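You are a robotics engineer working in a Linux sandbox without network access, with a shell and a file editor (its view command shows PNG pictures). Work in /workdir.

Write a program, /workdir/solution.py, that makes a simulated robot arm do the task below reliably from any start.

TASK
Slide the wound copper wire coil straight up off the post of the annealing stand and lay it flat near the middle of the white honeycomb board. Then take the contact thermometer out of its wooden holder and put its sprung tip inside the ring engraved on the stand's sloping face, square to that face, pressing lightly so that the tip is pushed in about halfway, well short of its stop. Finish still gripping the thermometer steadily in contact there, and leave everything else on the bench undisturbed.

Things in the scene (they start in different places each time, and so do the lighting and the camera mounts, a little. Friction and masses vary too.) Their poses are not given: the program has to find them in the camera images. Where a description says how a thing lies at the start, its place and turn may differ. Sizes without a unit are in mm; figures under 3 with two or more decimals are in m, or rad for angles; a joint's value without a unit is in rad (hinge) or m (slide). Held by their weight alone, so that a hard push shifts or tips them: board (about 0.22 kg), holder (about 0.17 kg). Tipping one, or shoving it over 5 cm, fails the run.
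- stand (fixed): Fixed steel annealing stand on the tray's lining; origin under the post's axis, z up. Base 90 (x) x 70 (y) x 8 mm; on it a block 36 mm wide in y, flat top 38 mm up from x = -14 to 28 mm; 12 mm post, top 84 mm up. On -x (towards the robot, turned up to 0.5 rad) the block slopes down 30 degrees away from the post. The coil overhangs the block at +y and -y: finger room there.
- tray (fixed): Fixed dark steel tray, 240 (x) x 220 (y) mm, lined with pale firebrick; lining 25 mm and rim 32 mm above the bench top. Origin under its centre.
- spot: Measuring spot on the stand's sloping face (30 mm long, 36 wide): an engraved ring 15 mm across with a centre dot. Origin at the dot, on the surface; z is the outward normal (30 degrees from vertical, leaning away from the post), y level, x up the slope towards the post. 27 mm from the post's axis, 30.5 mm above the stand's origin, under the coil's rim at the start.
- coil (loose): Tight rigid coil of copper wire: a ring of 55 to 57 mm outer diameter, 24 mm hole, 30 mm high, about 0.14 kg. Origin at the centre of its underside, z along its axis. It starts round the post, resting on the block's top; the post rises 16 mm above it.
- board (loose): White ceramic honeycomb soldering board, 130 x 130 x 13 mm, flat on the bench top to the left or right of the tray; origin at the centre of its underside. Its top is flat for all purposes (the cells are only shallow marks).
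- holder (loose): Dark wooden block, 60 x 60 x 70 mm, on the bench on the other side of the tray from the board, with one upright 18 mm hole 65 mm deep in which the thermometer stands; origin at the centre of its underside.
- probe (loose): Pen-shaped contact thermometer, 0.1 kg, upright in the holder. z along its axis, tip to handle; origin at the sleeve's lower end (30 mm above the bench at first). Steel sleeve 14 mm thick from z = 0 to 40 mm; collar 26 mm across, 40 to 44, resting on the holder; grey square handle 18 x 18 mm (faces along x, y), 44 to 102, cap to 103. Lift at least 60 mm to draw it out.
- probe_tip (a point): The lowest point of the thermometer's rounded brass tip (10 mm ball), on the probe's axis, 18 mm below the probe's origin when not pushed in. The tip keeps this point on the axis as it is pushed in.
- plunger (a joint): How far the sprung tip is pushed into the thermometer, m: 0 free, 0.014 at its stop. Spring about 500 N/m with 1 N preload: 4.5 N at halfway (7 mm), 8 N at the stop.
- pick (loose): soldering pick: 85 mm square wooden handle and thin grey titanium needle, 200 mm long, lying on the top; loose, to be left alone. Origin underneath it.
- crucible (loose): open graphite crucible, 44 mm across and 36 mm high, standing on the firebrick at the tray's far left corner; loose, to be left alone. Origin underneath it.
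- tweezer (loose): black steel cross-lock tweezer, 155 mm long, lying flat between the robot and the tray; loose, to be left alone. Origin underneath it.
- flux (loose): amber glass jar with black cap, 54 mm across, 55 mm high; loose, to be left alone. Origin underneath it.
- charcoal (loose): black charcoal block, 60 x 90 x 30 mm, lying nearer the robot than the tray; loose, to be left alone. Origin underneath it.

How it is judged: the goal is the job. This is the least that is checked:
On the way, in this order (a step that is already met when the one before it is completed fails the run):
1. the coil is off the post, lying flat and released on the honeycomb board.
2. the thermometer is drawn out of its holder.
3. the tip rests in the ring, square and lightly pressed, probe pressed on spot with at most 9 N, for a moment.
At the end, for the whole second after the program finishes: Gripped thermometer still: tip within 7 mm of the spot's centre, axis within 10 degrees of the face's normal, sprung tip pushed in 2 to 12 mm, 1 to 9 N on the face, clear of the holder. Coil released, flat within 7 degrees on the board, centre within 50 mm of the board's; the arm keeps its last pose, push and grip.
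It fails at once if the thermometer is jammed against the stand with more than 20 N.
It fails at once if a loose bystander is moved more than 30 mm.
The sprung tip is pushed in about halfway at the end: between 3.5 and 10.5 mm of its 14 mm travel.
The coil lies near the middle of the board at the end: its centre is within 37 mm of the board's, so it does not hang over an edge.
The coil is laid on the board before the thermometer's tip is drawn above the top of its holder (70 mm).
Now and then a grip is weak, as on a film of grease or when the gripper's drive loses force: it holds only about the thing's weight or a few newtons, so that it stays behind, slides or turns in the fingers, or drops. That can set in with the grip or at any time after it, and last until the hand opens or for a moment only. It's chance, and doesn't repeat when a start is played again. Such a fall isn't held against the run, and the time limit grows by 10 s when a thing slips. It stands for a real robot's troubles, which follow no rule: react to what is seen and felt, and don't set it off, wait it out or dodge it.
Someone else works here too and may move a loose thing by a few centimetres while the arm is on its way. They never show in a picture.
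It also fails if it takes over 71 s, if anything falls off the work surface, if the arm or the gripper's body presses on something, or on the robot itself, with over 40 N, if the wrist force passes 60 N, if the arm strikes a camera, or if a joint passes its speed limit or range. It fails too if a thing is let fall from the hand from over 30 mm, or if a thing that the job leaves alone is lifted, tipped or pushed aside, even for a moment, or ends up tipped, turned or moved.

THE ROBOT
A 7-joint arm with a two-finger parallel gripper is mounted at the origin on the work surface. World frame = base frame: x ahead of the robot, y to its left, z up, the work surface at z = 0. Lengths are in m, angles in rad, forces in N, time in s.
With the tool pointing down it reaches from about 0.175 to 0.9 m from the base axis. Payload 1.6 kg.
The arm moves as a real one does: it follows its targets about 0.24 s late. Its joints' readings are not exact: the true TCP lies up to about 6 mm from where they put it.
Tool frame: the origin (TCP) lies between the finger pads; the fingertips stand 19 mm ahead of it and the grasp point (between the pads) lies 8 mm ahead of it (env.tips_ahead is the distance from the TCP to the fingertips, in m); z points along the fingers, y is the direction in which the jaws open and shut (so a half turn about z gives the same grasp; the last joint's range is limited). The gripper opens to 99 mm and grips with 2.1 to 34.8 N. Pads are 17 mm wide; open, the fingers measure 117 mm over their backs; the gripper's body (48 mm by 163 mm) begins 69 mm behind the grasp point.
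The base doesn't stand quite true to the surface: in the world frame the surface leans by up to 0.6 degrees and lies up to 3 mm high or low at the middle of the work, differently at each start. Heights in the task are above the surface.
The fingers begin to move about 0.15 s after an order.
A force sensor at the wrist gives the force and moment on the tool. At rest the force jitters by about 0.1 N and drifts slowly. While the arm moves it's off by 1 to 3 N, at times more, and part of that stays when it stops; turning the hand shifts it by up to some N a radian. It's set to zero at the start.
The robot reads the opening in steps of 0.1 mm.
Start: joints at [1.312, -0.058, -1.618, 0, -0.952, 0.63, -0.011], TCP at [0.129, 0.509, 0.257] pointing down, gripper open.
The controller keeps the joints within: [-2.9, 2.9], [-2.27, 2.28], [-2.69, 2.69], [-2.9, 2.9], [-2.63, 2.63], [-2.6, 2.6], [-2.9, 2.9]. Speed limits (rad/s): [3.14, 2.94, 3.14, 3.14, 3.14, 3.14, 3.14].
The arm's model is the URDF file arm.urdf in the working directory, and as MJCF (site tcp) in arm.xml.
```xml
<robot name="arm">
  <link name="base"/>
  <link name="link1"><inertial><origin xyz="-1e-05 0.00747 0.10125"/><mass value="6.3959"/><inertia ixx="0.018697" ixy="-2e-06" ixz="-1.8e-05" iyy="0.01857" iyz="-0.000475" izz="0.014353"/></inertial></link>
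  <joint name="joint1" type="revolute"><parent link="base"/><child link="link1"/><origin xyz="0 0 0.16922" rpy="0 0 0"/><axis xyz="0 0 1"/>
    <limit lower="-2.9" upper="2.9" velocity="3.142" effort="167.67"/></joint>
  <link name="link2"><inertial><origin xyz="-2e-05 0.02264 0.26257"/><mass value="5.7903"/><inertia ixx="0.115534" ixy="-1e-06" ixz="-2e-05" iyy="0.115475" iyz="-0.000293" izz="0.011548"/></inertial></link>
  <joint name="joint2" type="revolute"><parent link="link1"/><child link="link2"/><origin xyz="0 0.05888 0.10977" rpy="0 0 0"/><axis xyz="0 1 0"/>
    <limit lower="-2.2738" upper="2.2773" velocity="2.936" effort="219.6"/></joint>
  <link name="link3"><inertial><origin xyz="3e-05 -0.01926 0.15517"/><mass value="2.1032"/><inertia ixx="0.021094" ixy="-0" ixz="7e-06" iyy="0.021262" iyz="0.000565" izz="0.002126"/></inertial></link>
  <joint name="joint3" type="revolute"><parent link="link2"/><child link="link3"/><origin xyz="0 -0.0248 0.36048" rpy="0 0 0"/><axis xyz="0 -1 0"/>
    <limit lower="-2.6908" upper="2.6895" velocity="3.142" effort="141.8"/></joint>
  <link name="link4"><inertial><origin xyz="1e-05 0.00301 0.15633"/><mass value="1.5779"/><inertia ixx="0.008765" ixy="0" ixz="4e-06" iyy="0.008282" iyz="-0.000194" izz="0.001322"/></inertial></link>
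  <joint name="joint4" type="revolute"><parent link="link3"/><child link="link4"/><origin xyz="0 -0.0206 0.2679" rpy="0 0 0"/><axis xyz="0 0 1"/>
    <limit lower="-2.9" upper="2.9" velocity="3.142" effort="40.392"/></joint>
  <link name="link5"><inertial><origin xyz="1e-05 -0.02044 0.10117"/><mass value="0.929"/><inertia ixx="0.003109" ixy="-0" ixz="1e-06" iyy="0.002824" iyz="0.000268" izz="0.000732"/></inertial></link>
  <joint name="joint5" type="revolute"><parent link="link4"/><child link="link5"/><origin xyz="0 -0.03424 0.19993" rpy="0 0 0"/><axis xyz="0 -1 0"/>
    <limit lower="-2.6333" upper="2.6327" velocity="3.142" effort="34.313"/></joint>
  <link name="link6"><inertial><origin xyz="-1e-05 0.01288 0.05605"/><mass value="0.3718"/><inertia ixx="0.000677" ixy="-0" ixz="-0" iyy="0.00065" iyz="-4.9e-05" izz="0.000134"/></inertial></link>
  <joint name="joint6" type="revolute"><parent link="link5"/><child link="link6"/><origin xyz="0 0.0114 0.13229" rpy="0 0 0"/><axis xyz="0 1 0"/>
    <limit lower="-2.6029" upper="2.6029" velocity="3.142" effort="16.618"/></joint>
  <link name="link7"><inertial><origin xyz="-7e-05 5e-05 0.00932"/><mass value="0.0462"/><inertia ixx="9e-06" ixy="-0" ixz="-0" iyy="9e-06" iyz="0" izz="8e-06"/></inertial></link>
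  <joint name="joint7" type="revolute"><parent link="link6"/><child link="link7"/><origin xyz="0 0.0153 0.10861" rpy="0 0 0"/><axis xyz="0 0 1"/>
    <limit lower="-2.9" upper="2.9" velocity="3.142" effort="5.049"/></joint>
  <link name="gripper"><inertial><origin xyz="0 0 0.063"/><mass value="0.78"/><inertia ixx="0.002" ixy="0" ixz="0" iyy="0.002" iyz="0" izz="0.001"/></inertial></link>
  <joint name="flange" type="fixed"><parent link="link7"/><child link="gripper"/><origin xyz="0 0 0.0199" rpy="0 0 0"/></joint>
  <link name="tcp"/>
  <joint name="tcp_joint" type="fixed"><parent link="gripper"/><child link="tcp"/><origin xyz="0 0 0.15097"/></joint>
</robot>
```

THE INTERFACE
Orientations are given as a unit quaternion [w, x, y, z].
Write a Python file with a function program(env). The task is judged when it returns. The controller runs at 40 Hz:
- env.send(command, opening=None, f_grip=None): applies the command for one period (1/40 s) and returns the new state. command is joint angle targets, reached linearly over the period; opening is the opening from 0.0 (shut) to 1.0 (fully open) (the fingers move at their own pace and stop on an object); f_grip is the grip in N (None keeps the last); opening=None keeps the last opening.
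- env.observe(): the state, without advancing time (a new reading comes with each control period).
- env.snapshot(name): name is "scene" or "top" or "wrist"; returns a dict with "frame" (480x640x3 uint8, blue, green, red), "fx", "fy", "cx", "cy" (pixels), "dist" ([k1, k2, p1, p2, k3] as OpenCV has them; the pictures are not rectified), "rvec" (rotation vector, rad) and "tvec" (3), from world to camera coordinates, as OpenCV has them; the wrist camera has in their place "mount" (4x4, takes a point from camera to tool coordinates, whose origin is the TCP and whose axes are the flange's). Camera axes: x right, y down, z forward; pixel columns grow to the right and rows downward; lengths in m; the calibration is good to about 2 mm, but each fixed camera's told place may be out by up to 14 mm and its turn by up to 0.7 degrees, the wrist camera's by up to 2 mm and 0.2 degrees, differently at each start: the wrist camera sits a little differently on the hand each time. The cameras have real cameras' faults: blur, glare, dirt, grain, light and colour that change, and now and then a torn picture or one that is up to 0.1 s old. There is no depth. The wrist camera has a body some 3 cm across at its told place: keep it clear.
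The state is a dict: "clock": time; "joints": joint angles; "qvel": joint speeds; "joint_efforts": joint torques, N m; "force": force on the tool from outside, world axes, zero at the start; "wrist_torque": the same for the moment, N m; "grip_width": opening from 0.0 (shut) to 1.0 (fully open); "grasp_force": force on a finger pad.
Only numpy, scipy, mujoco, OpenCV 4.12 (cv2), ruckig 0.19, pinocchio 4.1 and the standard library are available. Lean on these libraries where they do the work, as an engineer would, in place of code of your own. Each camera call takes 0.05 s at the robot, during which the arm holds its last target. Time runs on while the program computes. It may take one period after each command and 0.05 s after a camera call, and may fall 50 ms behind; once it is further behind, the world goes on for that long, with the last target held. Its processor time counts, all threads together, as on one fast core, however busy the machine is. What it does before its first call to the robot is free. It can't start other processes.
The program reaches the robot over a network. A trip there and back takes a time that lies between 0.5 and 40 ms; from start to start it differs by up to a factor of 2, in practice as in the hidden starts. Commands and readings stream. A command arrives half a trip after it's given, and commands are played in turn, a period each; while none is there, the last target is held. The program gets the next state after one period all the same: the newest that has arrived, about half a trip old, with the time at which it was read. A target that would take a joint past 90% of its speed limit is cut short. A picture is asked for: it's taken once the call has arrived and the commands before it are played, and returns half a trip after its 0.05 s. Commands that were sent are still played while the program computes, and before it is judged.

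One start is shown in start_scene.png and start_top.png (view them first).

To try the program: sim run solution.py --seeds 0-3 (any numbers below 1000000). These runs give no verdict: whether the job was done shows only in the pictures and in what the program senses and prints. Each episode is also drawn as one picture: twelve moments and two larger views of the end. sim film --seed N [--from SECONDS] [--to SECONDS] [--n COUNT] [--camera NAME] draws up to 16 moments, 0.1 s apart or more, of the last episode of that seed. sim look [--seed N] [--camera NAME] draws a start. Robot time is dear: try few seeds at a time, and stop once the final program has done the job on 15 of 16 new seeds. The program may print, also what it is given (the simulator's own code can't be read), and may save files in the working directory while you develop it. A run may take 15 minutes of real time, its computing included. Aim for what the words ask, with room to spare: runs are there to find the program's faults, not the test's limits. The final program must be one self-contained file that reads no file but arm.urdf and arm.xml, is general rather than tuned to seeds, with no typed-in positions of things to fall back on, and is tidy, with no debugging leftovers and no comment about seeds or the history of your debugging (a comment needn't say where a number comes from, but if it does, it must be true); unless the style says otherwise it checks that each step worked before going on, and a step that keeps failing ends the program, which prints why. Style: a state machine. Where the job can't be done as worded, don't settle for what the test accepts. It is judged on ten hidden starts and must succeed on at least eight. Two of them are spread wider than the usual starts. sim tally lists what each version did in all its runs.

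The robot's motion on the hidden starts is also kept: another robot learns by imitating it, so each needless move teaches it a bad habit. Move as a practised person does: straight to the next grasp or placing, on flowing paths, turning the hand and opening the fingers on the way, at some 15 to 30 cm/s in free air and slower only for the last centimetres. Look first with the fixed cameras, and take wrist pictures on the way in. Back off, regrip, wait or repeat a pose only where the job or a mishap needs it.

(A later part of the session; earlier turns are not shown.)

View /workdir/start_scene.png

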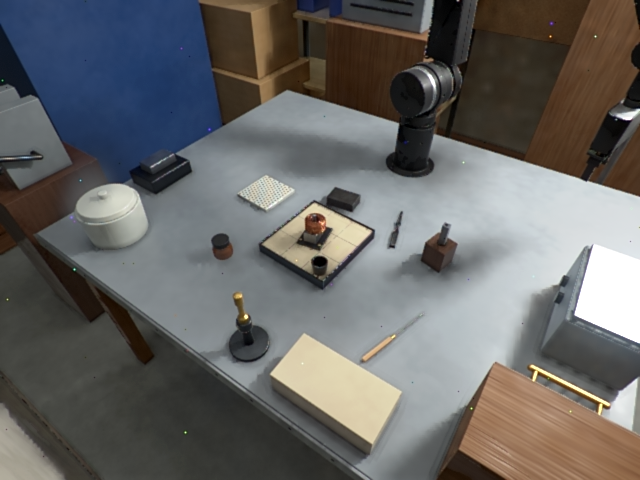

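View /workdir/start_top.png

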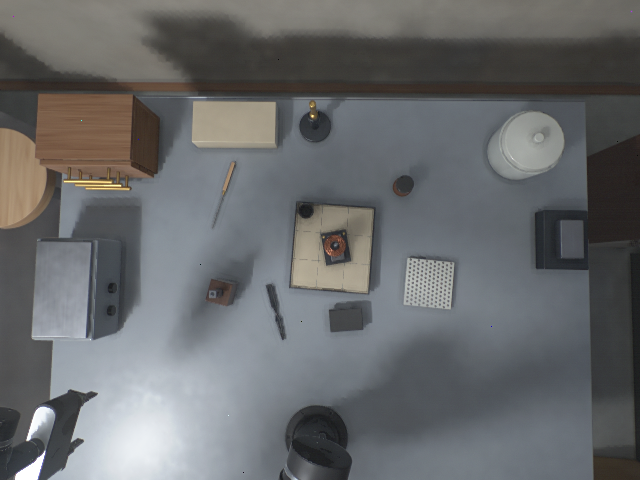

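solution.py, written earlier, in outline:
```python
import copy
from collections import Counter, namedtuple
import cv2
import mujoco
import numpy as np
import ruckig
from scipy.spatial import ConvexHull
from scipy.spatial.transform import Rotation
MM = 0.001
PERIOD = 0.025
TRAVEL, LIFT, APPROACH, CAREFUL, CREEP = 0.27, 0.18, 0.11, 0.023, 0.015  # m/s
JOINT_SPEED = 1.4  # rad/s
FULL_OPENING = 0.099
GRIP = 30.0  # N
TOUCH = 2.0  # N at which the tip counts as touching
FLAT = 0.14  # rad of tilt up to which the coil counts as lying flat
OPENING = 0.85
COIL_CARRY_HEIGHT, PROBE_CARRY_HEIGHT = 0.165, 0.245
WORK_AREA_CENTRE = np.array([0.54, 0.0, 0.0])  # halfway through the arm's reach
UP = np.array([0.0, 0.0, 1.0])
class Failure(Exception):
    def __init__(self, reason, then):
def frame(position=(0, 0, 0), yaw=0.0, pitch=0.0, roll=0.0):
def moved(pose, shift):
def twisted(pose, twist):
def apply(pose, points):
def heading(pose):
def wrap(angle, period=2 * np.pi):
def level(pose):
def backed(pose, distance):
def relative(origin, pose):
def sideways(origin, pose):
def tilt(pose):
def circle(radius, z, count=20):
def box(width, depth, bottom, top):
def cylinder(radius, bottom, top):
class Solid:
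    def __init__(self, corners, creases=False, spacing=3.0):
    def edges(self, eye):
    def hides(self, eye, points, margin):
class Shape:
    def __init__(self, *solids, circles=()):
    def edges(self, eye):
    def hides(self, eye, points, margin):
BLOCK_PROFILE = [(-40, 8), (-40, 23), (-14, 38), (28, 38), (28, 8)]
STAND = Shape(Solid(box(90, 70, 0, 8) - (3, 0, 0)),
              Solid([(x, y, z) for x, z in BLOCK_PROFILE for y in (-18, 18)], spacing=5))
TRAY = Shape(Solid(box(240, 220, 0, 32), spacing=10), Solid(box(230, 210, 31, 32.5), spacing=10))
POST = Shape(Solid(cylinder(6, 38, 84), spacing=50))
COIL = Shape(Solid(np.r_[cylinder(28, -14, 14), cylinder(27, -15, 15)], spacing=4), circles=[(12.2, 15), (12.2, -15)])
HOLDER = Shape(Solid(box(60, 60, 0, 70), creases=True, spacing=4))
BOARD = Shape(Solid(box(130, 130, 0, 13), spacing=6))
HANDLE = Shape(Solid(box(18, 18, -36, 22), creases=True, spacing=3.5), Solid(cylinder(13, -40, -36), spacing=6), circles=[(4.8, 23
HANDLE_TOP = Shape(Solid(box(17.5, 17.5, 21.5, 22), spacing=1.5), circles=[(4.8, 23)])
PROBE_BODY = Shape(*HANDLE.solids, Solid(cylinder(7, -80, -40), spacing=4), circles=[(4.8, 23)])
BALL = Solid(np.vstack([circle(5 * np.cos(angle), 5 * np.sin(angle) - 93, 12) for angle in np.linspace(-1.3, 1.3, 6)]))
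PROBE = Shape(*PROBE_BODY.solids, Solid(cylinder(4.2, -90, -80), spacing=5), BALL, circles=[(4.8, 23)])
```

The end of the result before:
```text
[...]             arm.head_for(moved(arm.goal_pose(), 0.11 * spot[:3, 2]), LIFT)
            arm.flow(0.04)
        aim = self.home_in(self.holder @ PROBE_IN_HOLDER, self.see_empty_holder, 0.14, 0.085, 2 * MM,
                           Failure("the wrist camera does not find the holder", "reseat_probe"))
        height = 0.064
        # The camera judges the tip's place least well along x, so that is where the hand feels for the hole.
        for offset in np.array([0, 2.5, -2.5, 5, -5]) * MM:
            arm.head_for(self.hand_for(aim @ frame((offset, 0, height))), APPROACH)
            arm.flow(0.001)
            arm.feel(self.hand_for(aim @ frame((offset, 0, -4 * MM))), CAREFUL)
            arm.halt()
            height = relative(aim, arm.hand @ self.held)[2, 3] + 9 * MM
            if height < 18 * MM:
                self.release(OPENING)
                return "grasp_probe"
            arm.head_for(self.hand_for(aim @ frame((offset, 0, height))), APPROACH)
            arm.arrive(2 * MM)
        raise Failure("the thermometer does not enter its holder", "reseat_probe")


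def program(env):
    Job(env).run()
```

```bash
cd /workdir && cat dev/show.py | head -60; cat dev/rec.py; python dev/show.py dd56:6:16
```

```bash
cd /workdir && sed -n 936,950p solution.py; sim tally | tail -40
```

```text
import sys,pickle;sys.path.insert(0,'.')
import solution as S,numpy as np,cv2
np.set_printoptions(precision=1,suppress=True,linewidth=200)
def tile(r,z=2,w=480):
    v=S.View(r['shot'],r['pose'],[(getattr(S,a),b) for a,b in r['screens']])
    im=cv2.resize(v.image,None,fx=z,fy=z,interpolation=cv2.INTER_CUBIC);c=np.array([320,260])
    for i,(n,p0,p,q,sc) in enumerate(r['fits']):
        o=v.outline(getattr(S,n),p,[(getattr(S,a),b) for a,b in sc])
        if o is None:continue
        for u in o[0]:cv2.circle(im,tuple(((u+.5)*z-.5).round().astype(int)),1,[(0,255,0),(255,0,255),(255,255,0)][i%3],-1)
        c=o[0].mean(0)
    c=np.clip(c*z,w//2,(640*z-w//2,480*z-w//2)).astype(int)
    im=im[c[1]-w//2:c[1]+w//2,c[0]-w//2:c[0]+w//2].copy()
    if not r['fits']:im=cv2.resize(v.image,(w,w))
    cv2.putText(im,f"{r['t']:.1f} "+' '.join(f'{f[0]} {f[3]:.2f}' for f in r['fits']),(3,15),0,.5,(0,0,255),1)
    return im
def sheet(ims,n=4,out='pics/z.png'):
    ims=ims+[ims[0]*0]*(-len(ims)%n);cv2.imwrite(out,np.vstack([np.hstack(ims[i:i+n]) for i in range(0,len(ims),n)]))
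if __name__=='__main__':
    ims=[]
    for t in sys.argv[1:]:
        t,a,b=(t.split(':')+[0,99])[:3] if ':' in t else (t,0,99)
        L,V,M=pickle.load(open(f'data/r_{t}.pkl','rb'))
        for r in V[1:]:
            if not float(a)<=r['t']<=float(b):continue
            r['fits']=[max([f for f in r['fits'] if f[0]==n],key=lambda f:f[3]) for n in dict.fromkeys(f[0] for f in r['fits'])]
            ims.append(tile(r));print(t,round(r['t'],2),*[f"{f[0]} {f[2][:3,3]*1000} {np.degrees(S.coordinates(f[2])[3:])} {f[3]:.2f} |" for f in r['fits']])
    sheet(ims)
import pickle, time, numpy as np, types, traceback, hashlib
S=types.ModuleType('S');exec(compile(open('solution.py').read(),'solution.py','exec'),S.__dict__)
np.set_printoptions(precision=2,suppress=True)
LOG=[];VIEWS=[];MARK=[]
class Env:
    def __init__(s,e):s.e=e;s.tips_ahead=e.tips_ahead
    def observe(s):return s.e.observe()
    def snapshot(s,n):s.shot=s.e.snapshot(n);return s.shot
    def send(s,q,o=None,f=None):
        st=s.e.send(q,o,f);LOG.append((q.copy(),o,st));return st
names={id(v):k for k,v in S.__dict__.items() if isinstance(v,S.Shape)}
vi,vf=S.View.__init__,S.View.fit
def init(self,shot,pose,screens=()):
    vi(self,shot,pose,screens);self.rec=dict(shot=shot,pose=pose,screens=[(names[id(a)],b) for a,b in screens],t=LOG[-1][2]['clock'] if LOG else 0,fits=[],state=MARK[-1][0] if MARK else '');VIEWS.append(self.rec)
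def fit(self,shape,pose,slack,screens=(),**k):
    r=vf(self,shape,pose,slack,screens,**k);self.rec['fits'].append((names[id(shape)],pose,r[0],r[1],[(names[id(a)],b) for a,b in list(screens)+self.screens[len(self.rec['screens']):]]));return r
S.View.__init__=init;S.View.fit=fit
def record(env,hook=None):
    e=Env(env)
    if hook:hook(e)
    job=S.Job(e);e.job=job
    for n in dir(S.Job):
        f=getattr(S.Job,n)
        if isinstance(f,types.FunctionType) and f.__code__.co_argcount==1 and n.split('_')[0] in('survey','grasp','lift','lay','draw','press','find','reseat','touch','check','pick','regrip') and n not in('probe_on_spot',):
            def w(f=f,n=n):
                MARK.append((n,job.arm.state['clock']));return f(job)
            setattr(job,n,w)
    try:job.run()
    except Exception:traceback.print_exc();print(traceback.format_exc())
    finally:
        tag=hashlib.md5(np.asarray(VIEWS[0]['shot']['tvec']).tobytes()).hexdigest()[:4]
        print('tag',tag,' '.join(f'{n}@{t:.1f}' for n,t in MARK))
        pickle.dump((LOG,VIEWS,MARK),open(f'data/r_{tag}.pkl','wb'))
def program(env):record(env)
dd56 7.89 COIL [ 605.5 -165.3   34.8] [-0.1  0.3 -1.2] 0.89 |
dd56 7.89 COIL [ 606.8 -165.4   36.3] [14.9  0.3 -0.6] 0.71 |
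dd56 9.19 COIL [ 606.7 -165.2   36.4] [14.3  0.2 -0.9] 0.77 |
dd56 14.19 COIL [ 556.8 -356.6  122.2] [14.2 17.1  0.2] 0.51 | BOARD [ 568.8 -379.5    0.6] [-6.1 -0.  -0. ] 0.95 |
dd56 14.81 COIL [ 556.9 -384.1   96.8] [14.3 16.8  0.1] 0.57 | BOARD [ 568.8 -378.7    0.5] [-5.9  0.   0. ] 0.93 |
```

```text
        if tilt(shifted) > 0.14 or abs(shifted[2, 3]) > 16 * MM:
            raise Failure("the thermometer has shifted in the fingers", "reseat_probe")
        probe = hand @ self.held
        stand, match = view.locate(STAND, [self.stand], grid(0.02, 0.0015), STANDING, [(PROBE, probe), (POST, self.stand)])
        if match < 0.4:
            return None
        self.stand, self.sight = stand, relative(probe, view.pose)[:3, 3] - TIP
        return self.probe_on_spot()

    def see_empty_holder(self, view, hand):
        """The probe's seat. A holder that the probe mostly hides is taken to stand where it did."""
        if not self.see_held_probe(view, hand):
            return None
        screens = [(PROBE, hand @ self.held)]
        holder, match = view.locate(HOLDER, [self.holder], grid(0.04, 0.002), STANDING, screens)
version 1, dev/peek.py: 2 runs, on seeds 0-1; peak wrist force 0 N, highest fall 0 mm, largest shift of a thing to be left alone 0 mm
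version 2, dev/peek.py: 14 runs, on seeds 2-15; peak wrist force 0 N, highest fall 0 mm, largest shift of a thing to be left alone 0 mm
version 3, dev/explore.py: 3 runs, on seeds 0-2; peak wrist force 1 N, highest fall 0 mm, largest shift of a thing to be left alone 0 mm
version 4, dev/rec.py: 3 runs, on seeds 0-2; peak wrist force 16 N, highest fall 0 mm, largest shift of a thing to be left alone 0 mm
version 5, dev/rec.py: 12 runs, on seeds 3-14; peak wrist force 18 N, highest fall 4 mm, largest shift of a thing to be left alone 0 mm
version 6, dev/dc.py: 8 runs, on seeds 20-23,37-39; peak wrist force 55 N, highest fall 106 mm, largest shift of a thing to be left alone 0 mm
version 7, dev/wp.py: 4 runs, on seeds 24-27; peak wrist force 20 N, highest fall 0 mm, largest shift of a thing to be left alone 0 mm
version 8, dev/rs.py: 3 runs, on seeds 28-30; peak wrist force 19 N, highest fall 0 mm, largest shift of a thing to be left alone 0 mm
version 9, dev/dp.py: 12 runs, on seeds 31-36; peak wrist force 62 N, highest fall 90 mm, largest shift of a thing to be left alone 85 mm
The program as it stands hasn't run.
```

View /workdir/pics/z.png

```bash
cd /workdir && python - <<'E'
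import pickle,numpy as np,sys
sys.path.insert(0,'.')
import solution as S
L,V,M=pickle.load(open('data/r_dd56.pkl','rb'))
print(M)
class E:
    def observe(s):return L[0][2]
a=S.Arm(E())
np.set_printoptions(precision=1,suppress=True,linewidth=200)
for q,o,st in L[200::10]:
    c=S.coordinates(a.forward(st['joints']))
    print(round(st['clock'],2),c[:3]*1000,np.degrees(c[3:]),round(st['grip_width']*99,1),round(st['grasp_force'],1),st['force'])
E
```

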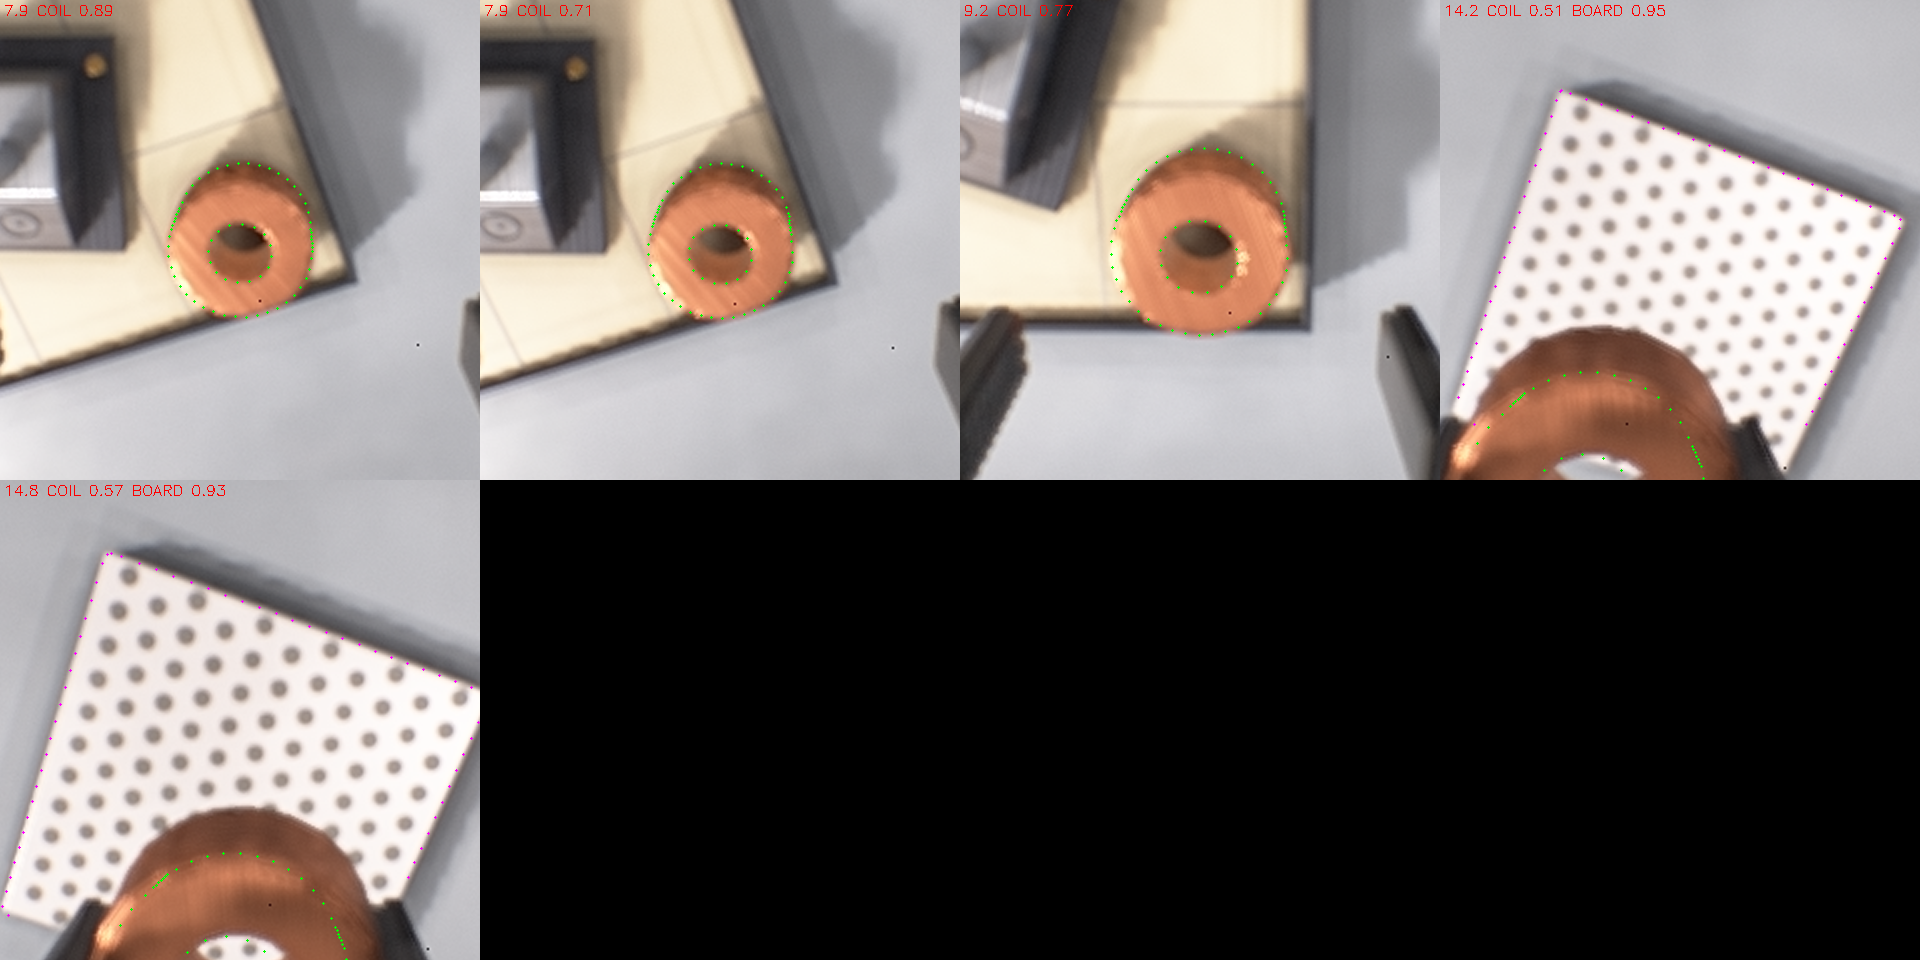

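```text
[('survey', 0.0), ('grasp_coil', 0.075), ('lay_coil', 5.5917), ('find_coil', 6.9417), ('pick_up_coil', 7.9833), ('lay_coil', 12.2167), ('lay_coil', 18.3), ('lay_coil', 23.3583)]
5.29 [668.7 -98.9  79.8] [-18.  -0.   0.] 99.0 0.0 [4.8 2.5 0.2]
5.54 [668.7 -98.7  79. ] [-18.  -0.   0.] 55.2 30.0 [4.4 2.4 3.5]
5.79 [668.7 -98.7  79. ] [-18.  -0.   0.] 55.2 30.0 [3.9 2.2 4.9]
6.04 [666.8 -98.4  84.1] [-18.    0.3  -0. ] 55.2 29.9 [ 4.6  2.7 -3.1]
6.29 [669.1 -98.7 122.1] [-18.   -0.1   0. ] 55.2 29.9 [ 4.7  2.5 -2.8]
6.54 [ 667.7 -104.1  155.7] [-17.8  -0.2   0. ] 55.6 8.5 [ 5.   3.1 -1.1]
6.79 [ 653.8 -142.3  160.6] [-17.9  -0.    0. ] 65.0 0.0 [4.5 3.6 1.2]
7.04 [ 633.  -201.6  157.3] [-18.    0.1   0. ] 20.7 0.0 [ 5.9  1.7 -0.3]
7.29 [ 619.6 -237.1  156.1] [-18.2   0.1  -0. ] 34.7 0.0 [ 4.3  1.6 -0.2]
7.54 [ 627.2 -218.5  175.2] [-18.  -0.  -0.] 95.1 0.0 [4.5 1.8 0.9]
7.79 [ 638.6 -186.8  188.5] [-17.8  -0.1   0. ] 99.0 0.0 [5.4 2.7 0.2]
8.34 [ 641.4 -177.4  189.9] [-18.   0.   0.] 99.0 0.0 [ 5.   2.5 -0.2]
8.59 [ 641.4 -176.7  187.3] [-16.5  -0.1   0. ] 76.7 0.0 [5.3 2.8 0.4]
8.84 [ 633.8 -174.1  170.8] [-10.6   0.1   0. ] 76.0 0.0 [4.7 2.1 0.2]
9.09 [ 625.4 -171.4  151.5] [-3.   0.1  0. ] 76.0 0.0 [4.5 2.7 0.5]
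9.44 [ 613.8 -167.7  125.8] [6.9 0.2 0.1] 76.0 0.0 [ 3.4  2.7 -0. ]
9.69 [ 609.  -166.1  109.8] [12.  0.  0.] 76.0 0.0 [2.6 3.  0.2]
9.94 [ 606.6 -165.2   88.8] [14.   0.1  0.1] 76.0 0.0 [ 3.   2.6 -0.5]
10.19 [ 606.9 -165.2   80.2] [14.3 -0.   0. ] 76.0 0.0 [ 3.1  2.8 -0.1]
10.44 [ 606.9 -165.2   74. ] [14.3 -0.  -0. ] 76.0 0.0 [3.1 2.5 0.3]
10.69 [ 606.8 -165.2   68. ] [14.3 -0.   0. ] 76.0 0.0 [ 3.   2.7 -0.4]
10.94 [ 606.8 -165.2   62.2] [14.3 -0.   0. ] 76.0 0.0 [ 2.9  2.7 -0.4]
11.19 [ 606.7 -165.2   56.5] [14.3  0.   0. ] 76.0 0.0 [3.  2.6 0.2]
11.44 [ 606.7 -165.2   50.7] [14.3  0.  -0. ] 76.0 0.0 [2.8 2.2 0.2]
11.69 [ 606.8 -165.2   44.9] [14.3 -0.   0. ] 76.0 0.0 [2.8 2.7 0.1]
11.94 [ 606.7 -165.4   40.6] [14.3  0.  -0. ] 76.0 1.7 [2.2 2.9 3.1]
12.19 [ 609.8 -170.    41.9] [14.4 -0.3 -0.7] 53.9 30.8 [ 2.3 -6.9  8.6]
12.44 [ 609.9 -170.    41.9] [14.4 -0.3 -0.7] 53.9 30.9 [ 1.9 -6.6  8.4]
12.69 [ 604.5 -164.7   47.5] [14.3  0.3  0.2] 53.9 30.0 [ 2.2  2.9 -3.5]
12.94 [ 607.4 -165.4   87.5] [14.3 -0.1 -0.1] 53.9 30.0 [ 2.7  3.6 -2.1]
13.19 [ 607.5 -165.3  130.8] [14.3 -0.1 -0. ] 53.9 30.0 [ 3.3  1.7 -1.6]
13.44 [ 606.2 -175.9  158.5] [14.5 -0.2 -0.1] 53.9 30.0 [ 3.   3.3 -1.8]
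13.69 [ 598.  -221.6  159.7] [14.3 -0.  -0.1] 53.9 30.0 [ 2.8  3.1 -2.4]
13.94 [ 588.3 -285.1  155.8] [14.3 -0.1 -0.2] 53.9 30.0 [ 2.1  3.4 -1.9]
14.19 [ 578.6 -346.9  151. ] [14.2 -0.2 -0.4] 53.9 30.0 [ 2.6  2.  -0.8]
14.63 [ 574.2 -382.6  136.9] [14.4 -0.4 -0.7] 53.9 30.0 [ 2.9  2.5 -2. ]
15.05 [ 585.1 -380.9  115.8] [14.4 -0.2 -0.6] 53.9 30.0 [ 3.   2.6 -2. ]
15.3 [ 589.9 -380.8  107.7] [14.4 -0.4 -0.8] 53.9 30.0 [ 2.5  1.6 -1.4]
15.55 [ 591.3 -378.3   82.7] [14.4  0.1 -0.6] 53.9 30.0 [ 3.   2.2 -2.2]
15.8 [ 593.2 -378.3   75.4] [14.4  0.  -0.7] 53.9 30.0 [ 2.6  2.3 -1.9]
16.05 [ 593.5 -378.4   71.2] [14.4  0.  -0.7] 53.9 30.0 [ 2.8  3.  -1.8]
16.3 [ 593.4 -378.2   67. ] [14.4  0.  -0.7] 53.9 30.0 [ 2.6  2.3 -1.6]
16.55 [ 593.2 -378.1   63.1] [14.4  0.  -0.7] 53.9 30.0 [ 2.8  2.3 -1.5]
16.8 [ 593.2 -378.1   59.3] [14.4  0.1 -0.7] 53.9 30.0 [ 3.   2.4 -1.4]
17.05 [ 592.9 -377.9   55.5] [14.4  0.1 -0.6] 53.9 30.0 [ 3.2  2.6 -1.7]
17.3 [ 593.1 -378.    51.8] [14.4  0.1 -0.7] 53.9 30.0 [ 2.8  2.5 -1.7]
17.55 [ 593.2 -378.    48.1] [14.4  0.1 -0.7] 53.9 30.0 [ 2.7  2.5 -1.6]
17.8 [ 593.2 -378.    44.3] [14.4  0.1 -0.7] 53.9 30.0 [ 2.9  2.8 -1.8]
18.05 [ 593.2 -378.1   40.6] [14.4  0.  -0.7] 53.9 30.0 [ 3.1  2.4 -2.2]
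18.3 [ 593.1 -378.    37.2] [14.4  0.1 -0.7] 53.9 30.0 [ 3.   2.7 -1.8]
18.55 [ 593.2 -378.1   36.7] [14.4  0.  -0.7] 53.9 30.0 [ 2.5  2.5 -1.5]
18.8 [ 592.3 -377.5   48.5] [14.4  0.2 -0.5] 53.9 30.0 [ 1.6  2.6 -2.4]
19.05 [ 593.9 -378.6   89.4] [14.4 -0.  -0.8] 53.9 30.0 [ 3.1  2.7 -2.3]
19.49 [ 592.6 -377.8  140.7] [14.4  0.1 -0.6] 53.9 30.0 [ 2.5  2.6 -2.6]
19.74 [ 593.  -378.1  151.8] [14.5 -0.  -0.8] 53.9 30.0 [ 2.7  2.9 -1.3]
20.16 [ 591.3 -376.8  119.7] [14.5  0.2 -0.5] 53.9 30.0 [ 2.7  2.9 -1.6]
20.41 [ 592.5 -377.9  102.9] [14.5 -0.  -0.7] 53.9 30.0 [ 3.3  2.3 -1.8]
20.66 [ 591.7 -377.7   82.1] [14.5  0.1 -0.6] 53.9 30.0 [ 2.4  2.5 -2.4]
20.91 [ 592.6 -378.2   76.9] [14.5  0.  -0.7] 53.9 30.0 [ 3.   2.5 -1.7]
21.16 [ 592.5 -378.1   72.4] [14.5  0.  -0.7] 53.9 30.0 [ 2.5  2.6 -2. ]
21.41 [ 592.4 -378.1   68.4] [14.5  0.  -0.7] 53.9 30.0 [ 2.6  2.5 -2.1]
21.66 [ 592.4 -378.1   64.7] [14.5  0.  -0.7] 53.9 30.0 [ 2.8  2.6 -1.8]
21.91 [ 592.4 -378.    60.8] [14.5  0.  -0.7] 53.9 30.0 [ 3.   2.8 -1.5]
22.16 [ 592.3 -378.1   57.1] [14.5  0.  -0.7] 53.9 30.0 [ 2.8  2.9 -1.6]
22.41 [ 592.4 -378.1   53.3] [14.5  0.  -0.7] 53.9 30.0 [ 3.   2.7 -1.9]
22.66 [ 592.4 -378.1   49.6] [14.5  0.  -0.7] 53.9 30.0 [ 2.9  2.7 -1.7]
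22.91 [ 592.4 -378.    45.8] [14.5  0.  -0.7] 53.9 30.0 [ 2.8  2.4 -1.4]
23.16 [ 592.3 -378.1   42. ] [14.5  0.  -0.7] 53.9 30.0 [ 2.9  2.7 -1.7]
23.41 [ 592.2 -378.1   39.2] [14.5  0.1 -0.7] 53.9 30.0 [ 2.6  2.5 -2.1]
23.66 [ 592.3 -378.1   39.1] [14.5  0.  -0.7] 53.9 30.0 [ 2.9  2.6 -1.9]
23.91 [ 591.8 -377.8   57.6] [14.5  0.1 -0.6] 53.9 30.0 [ 2.7  2.2 -2.3]
24.34 [ 593.6 -379.1  128.6] [14.5 -0.1 -0.9] 53.9 30.0 [ 3.   3.  -0.8]
24.59 [ 591.4 -377.8  144.4] [14.5  0.2 -0.6] 53.9 30.0 [ 2.6  3.3 -1.4]
24.84 [ 592.3 -378.3  149. ] [14.5 -0.  -0.8] 53.9 30.0 [ 2.9  2.7 -1.2]
25.27 [ 592.  -378.   118.7] [14.6  0.  -0.7] 53.9 30.0 [ 2.7  3.3 -1.6]
25.52 [ 591.9 -377.7   95.9] [14.6  0.1 -0.6] 53.9 30.0 [ 2.8  2.7 -2.8]
25.77 [ 592.  -377.7   80.3] [14.6  0.1 -0.6] 53.9 30.0 [ 3.   2.8 -1.9]
26.02 [ 592.5 -378.    75.8] [14.6  0.  -0.7] 53.9 30.0 [ 2.7  2.5 -1.7]
26.27 [ 592.3 -378.    71.4] [14.6  0.  -0.7] 53.9 30.0 [ 3.   2.5 -1.5]
26.52 [ 592.3 -377.9   67.5] [14.6  0.  -0.7] 53.9 30.0 [ 2.8  2.3 -1.7]
26.77 [ 592.3 -377.9   63.7] [14.6  0.  -0.7] 53.9 30.0 [ 3.1  2.7 -1.7]
27.02 [ 592.3 -377.9   60. ] [14.6  0.  -0.7] 53.9 30.0 [ 2.9  2.7 -1.7]
27.27 [ 592.3 -377.9   56.2] [14.6  0.  -0.7] 53.9 30.0 [ 2.8  2.6 -1.9]
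27.52 [ 592.3 -377.9   52.5] [14.6  0.  -0.7] 53.9 30.0 [ 3.1  2.6 -1.6]
27.77 [ 592.3 -377.9   48.7] [14.6  0.  -0.7] 53.9 30.0 [ 2.9  2.5 -2. ]
28.02 [ 592.3 -377.9   45. ] [14.6  0.  -0.7] 53.9 30.0 [ 3.2  2.7 -1.5]
28.27 [ 592.3 -377.9   41.2] [14.6  0.  -0.7] 53.9 30.0 [ 2.7  2.5 -1.5]
```

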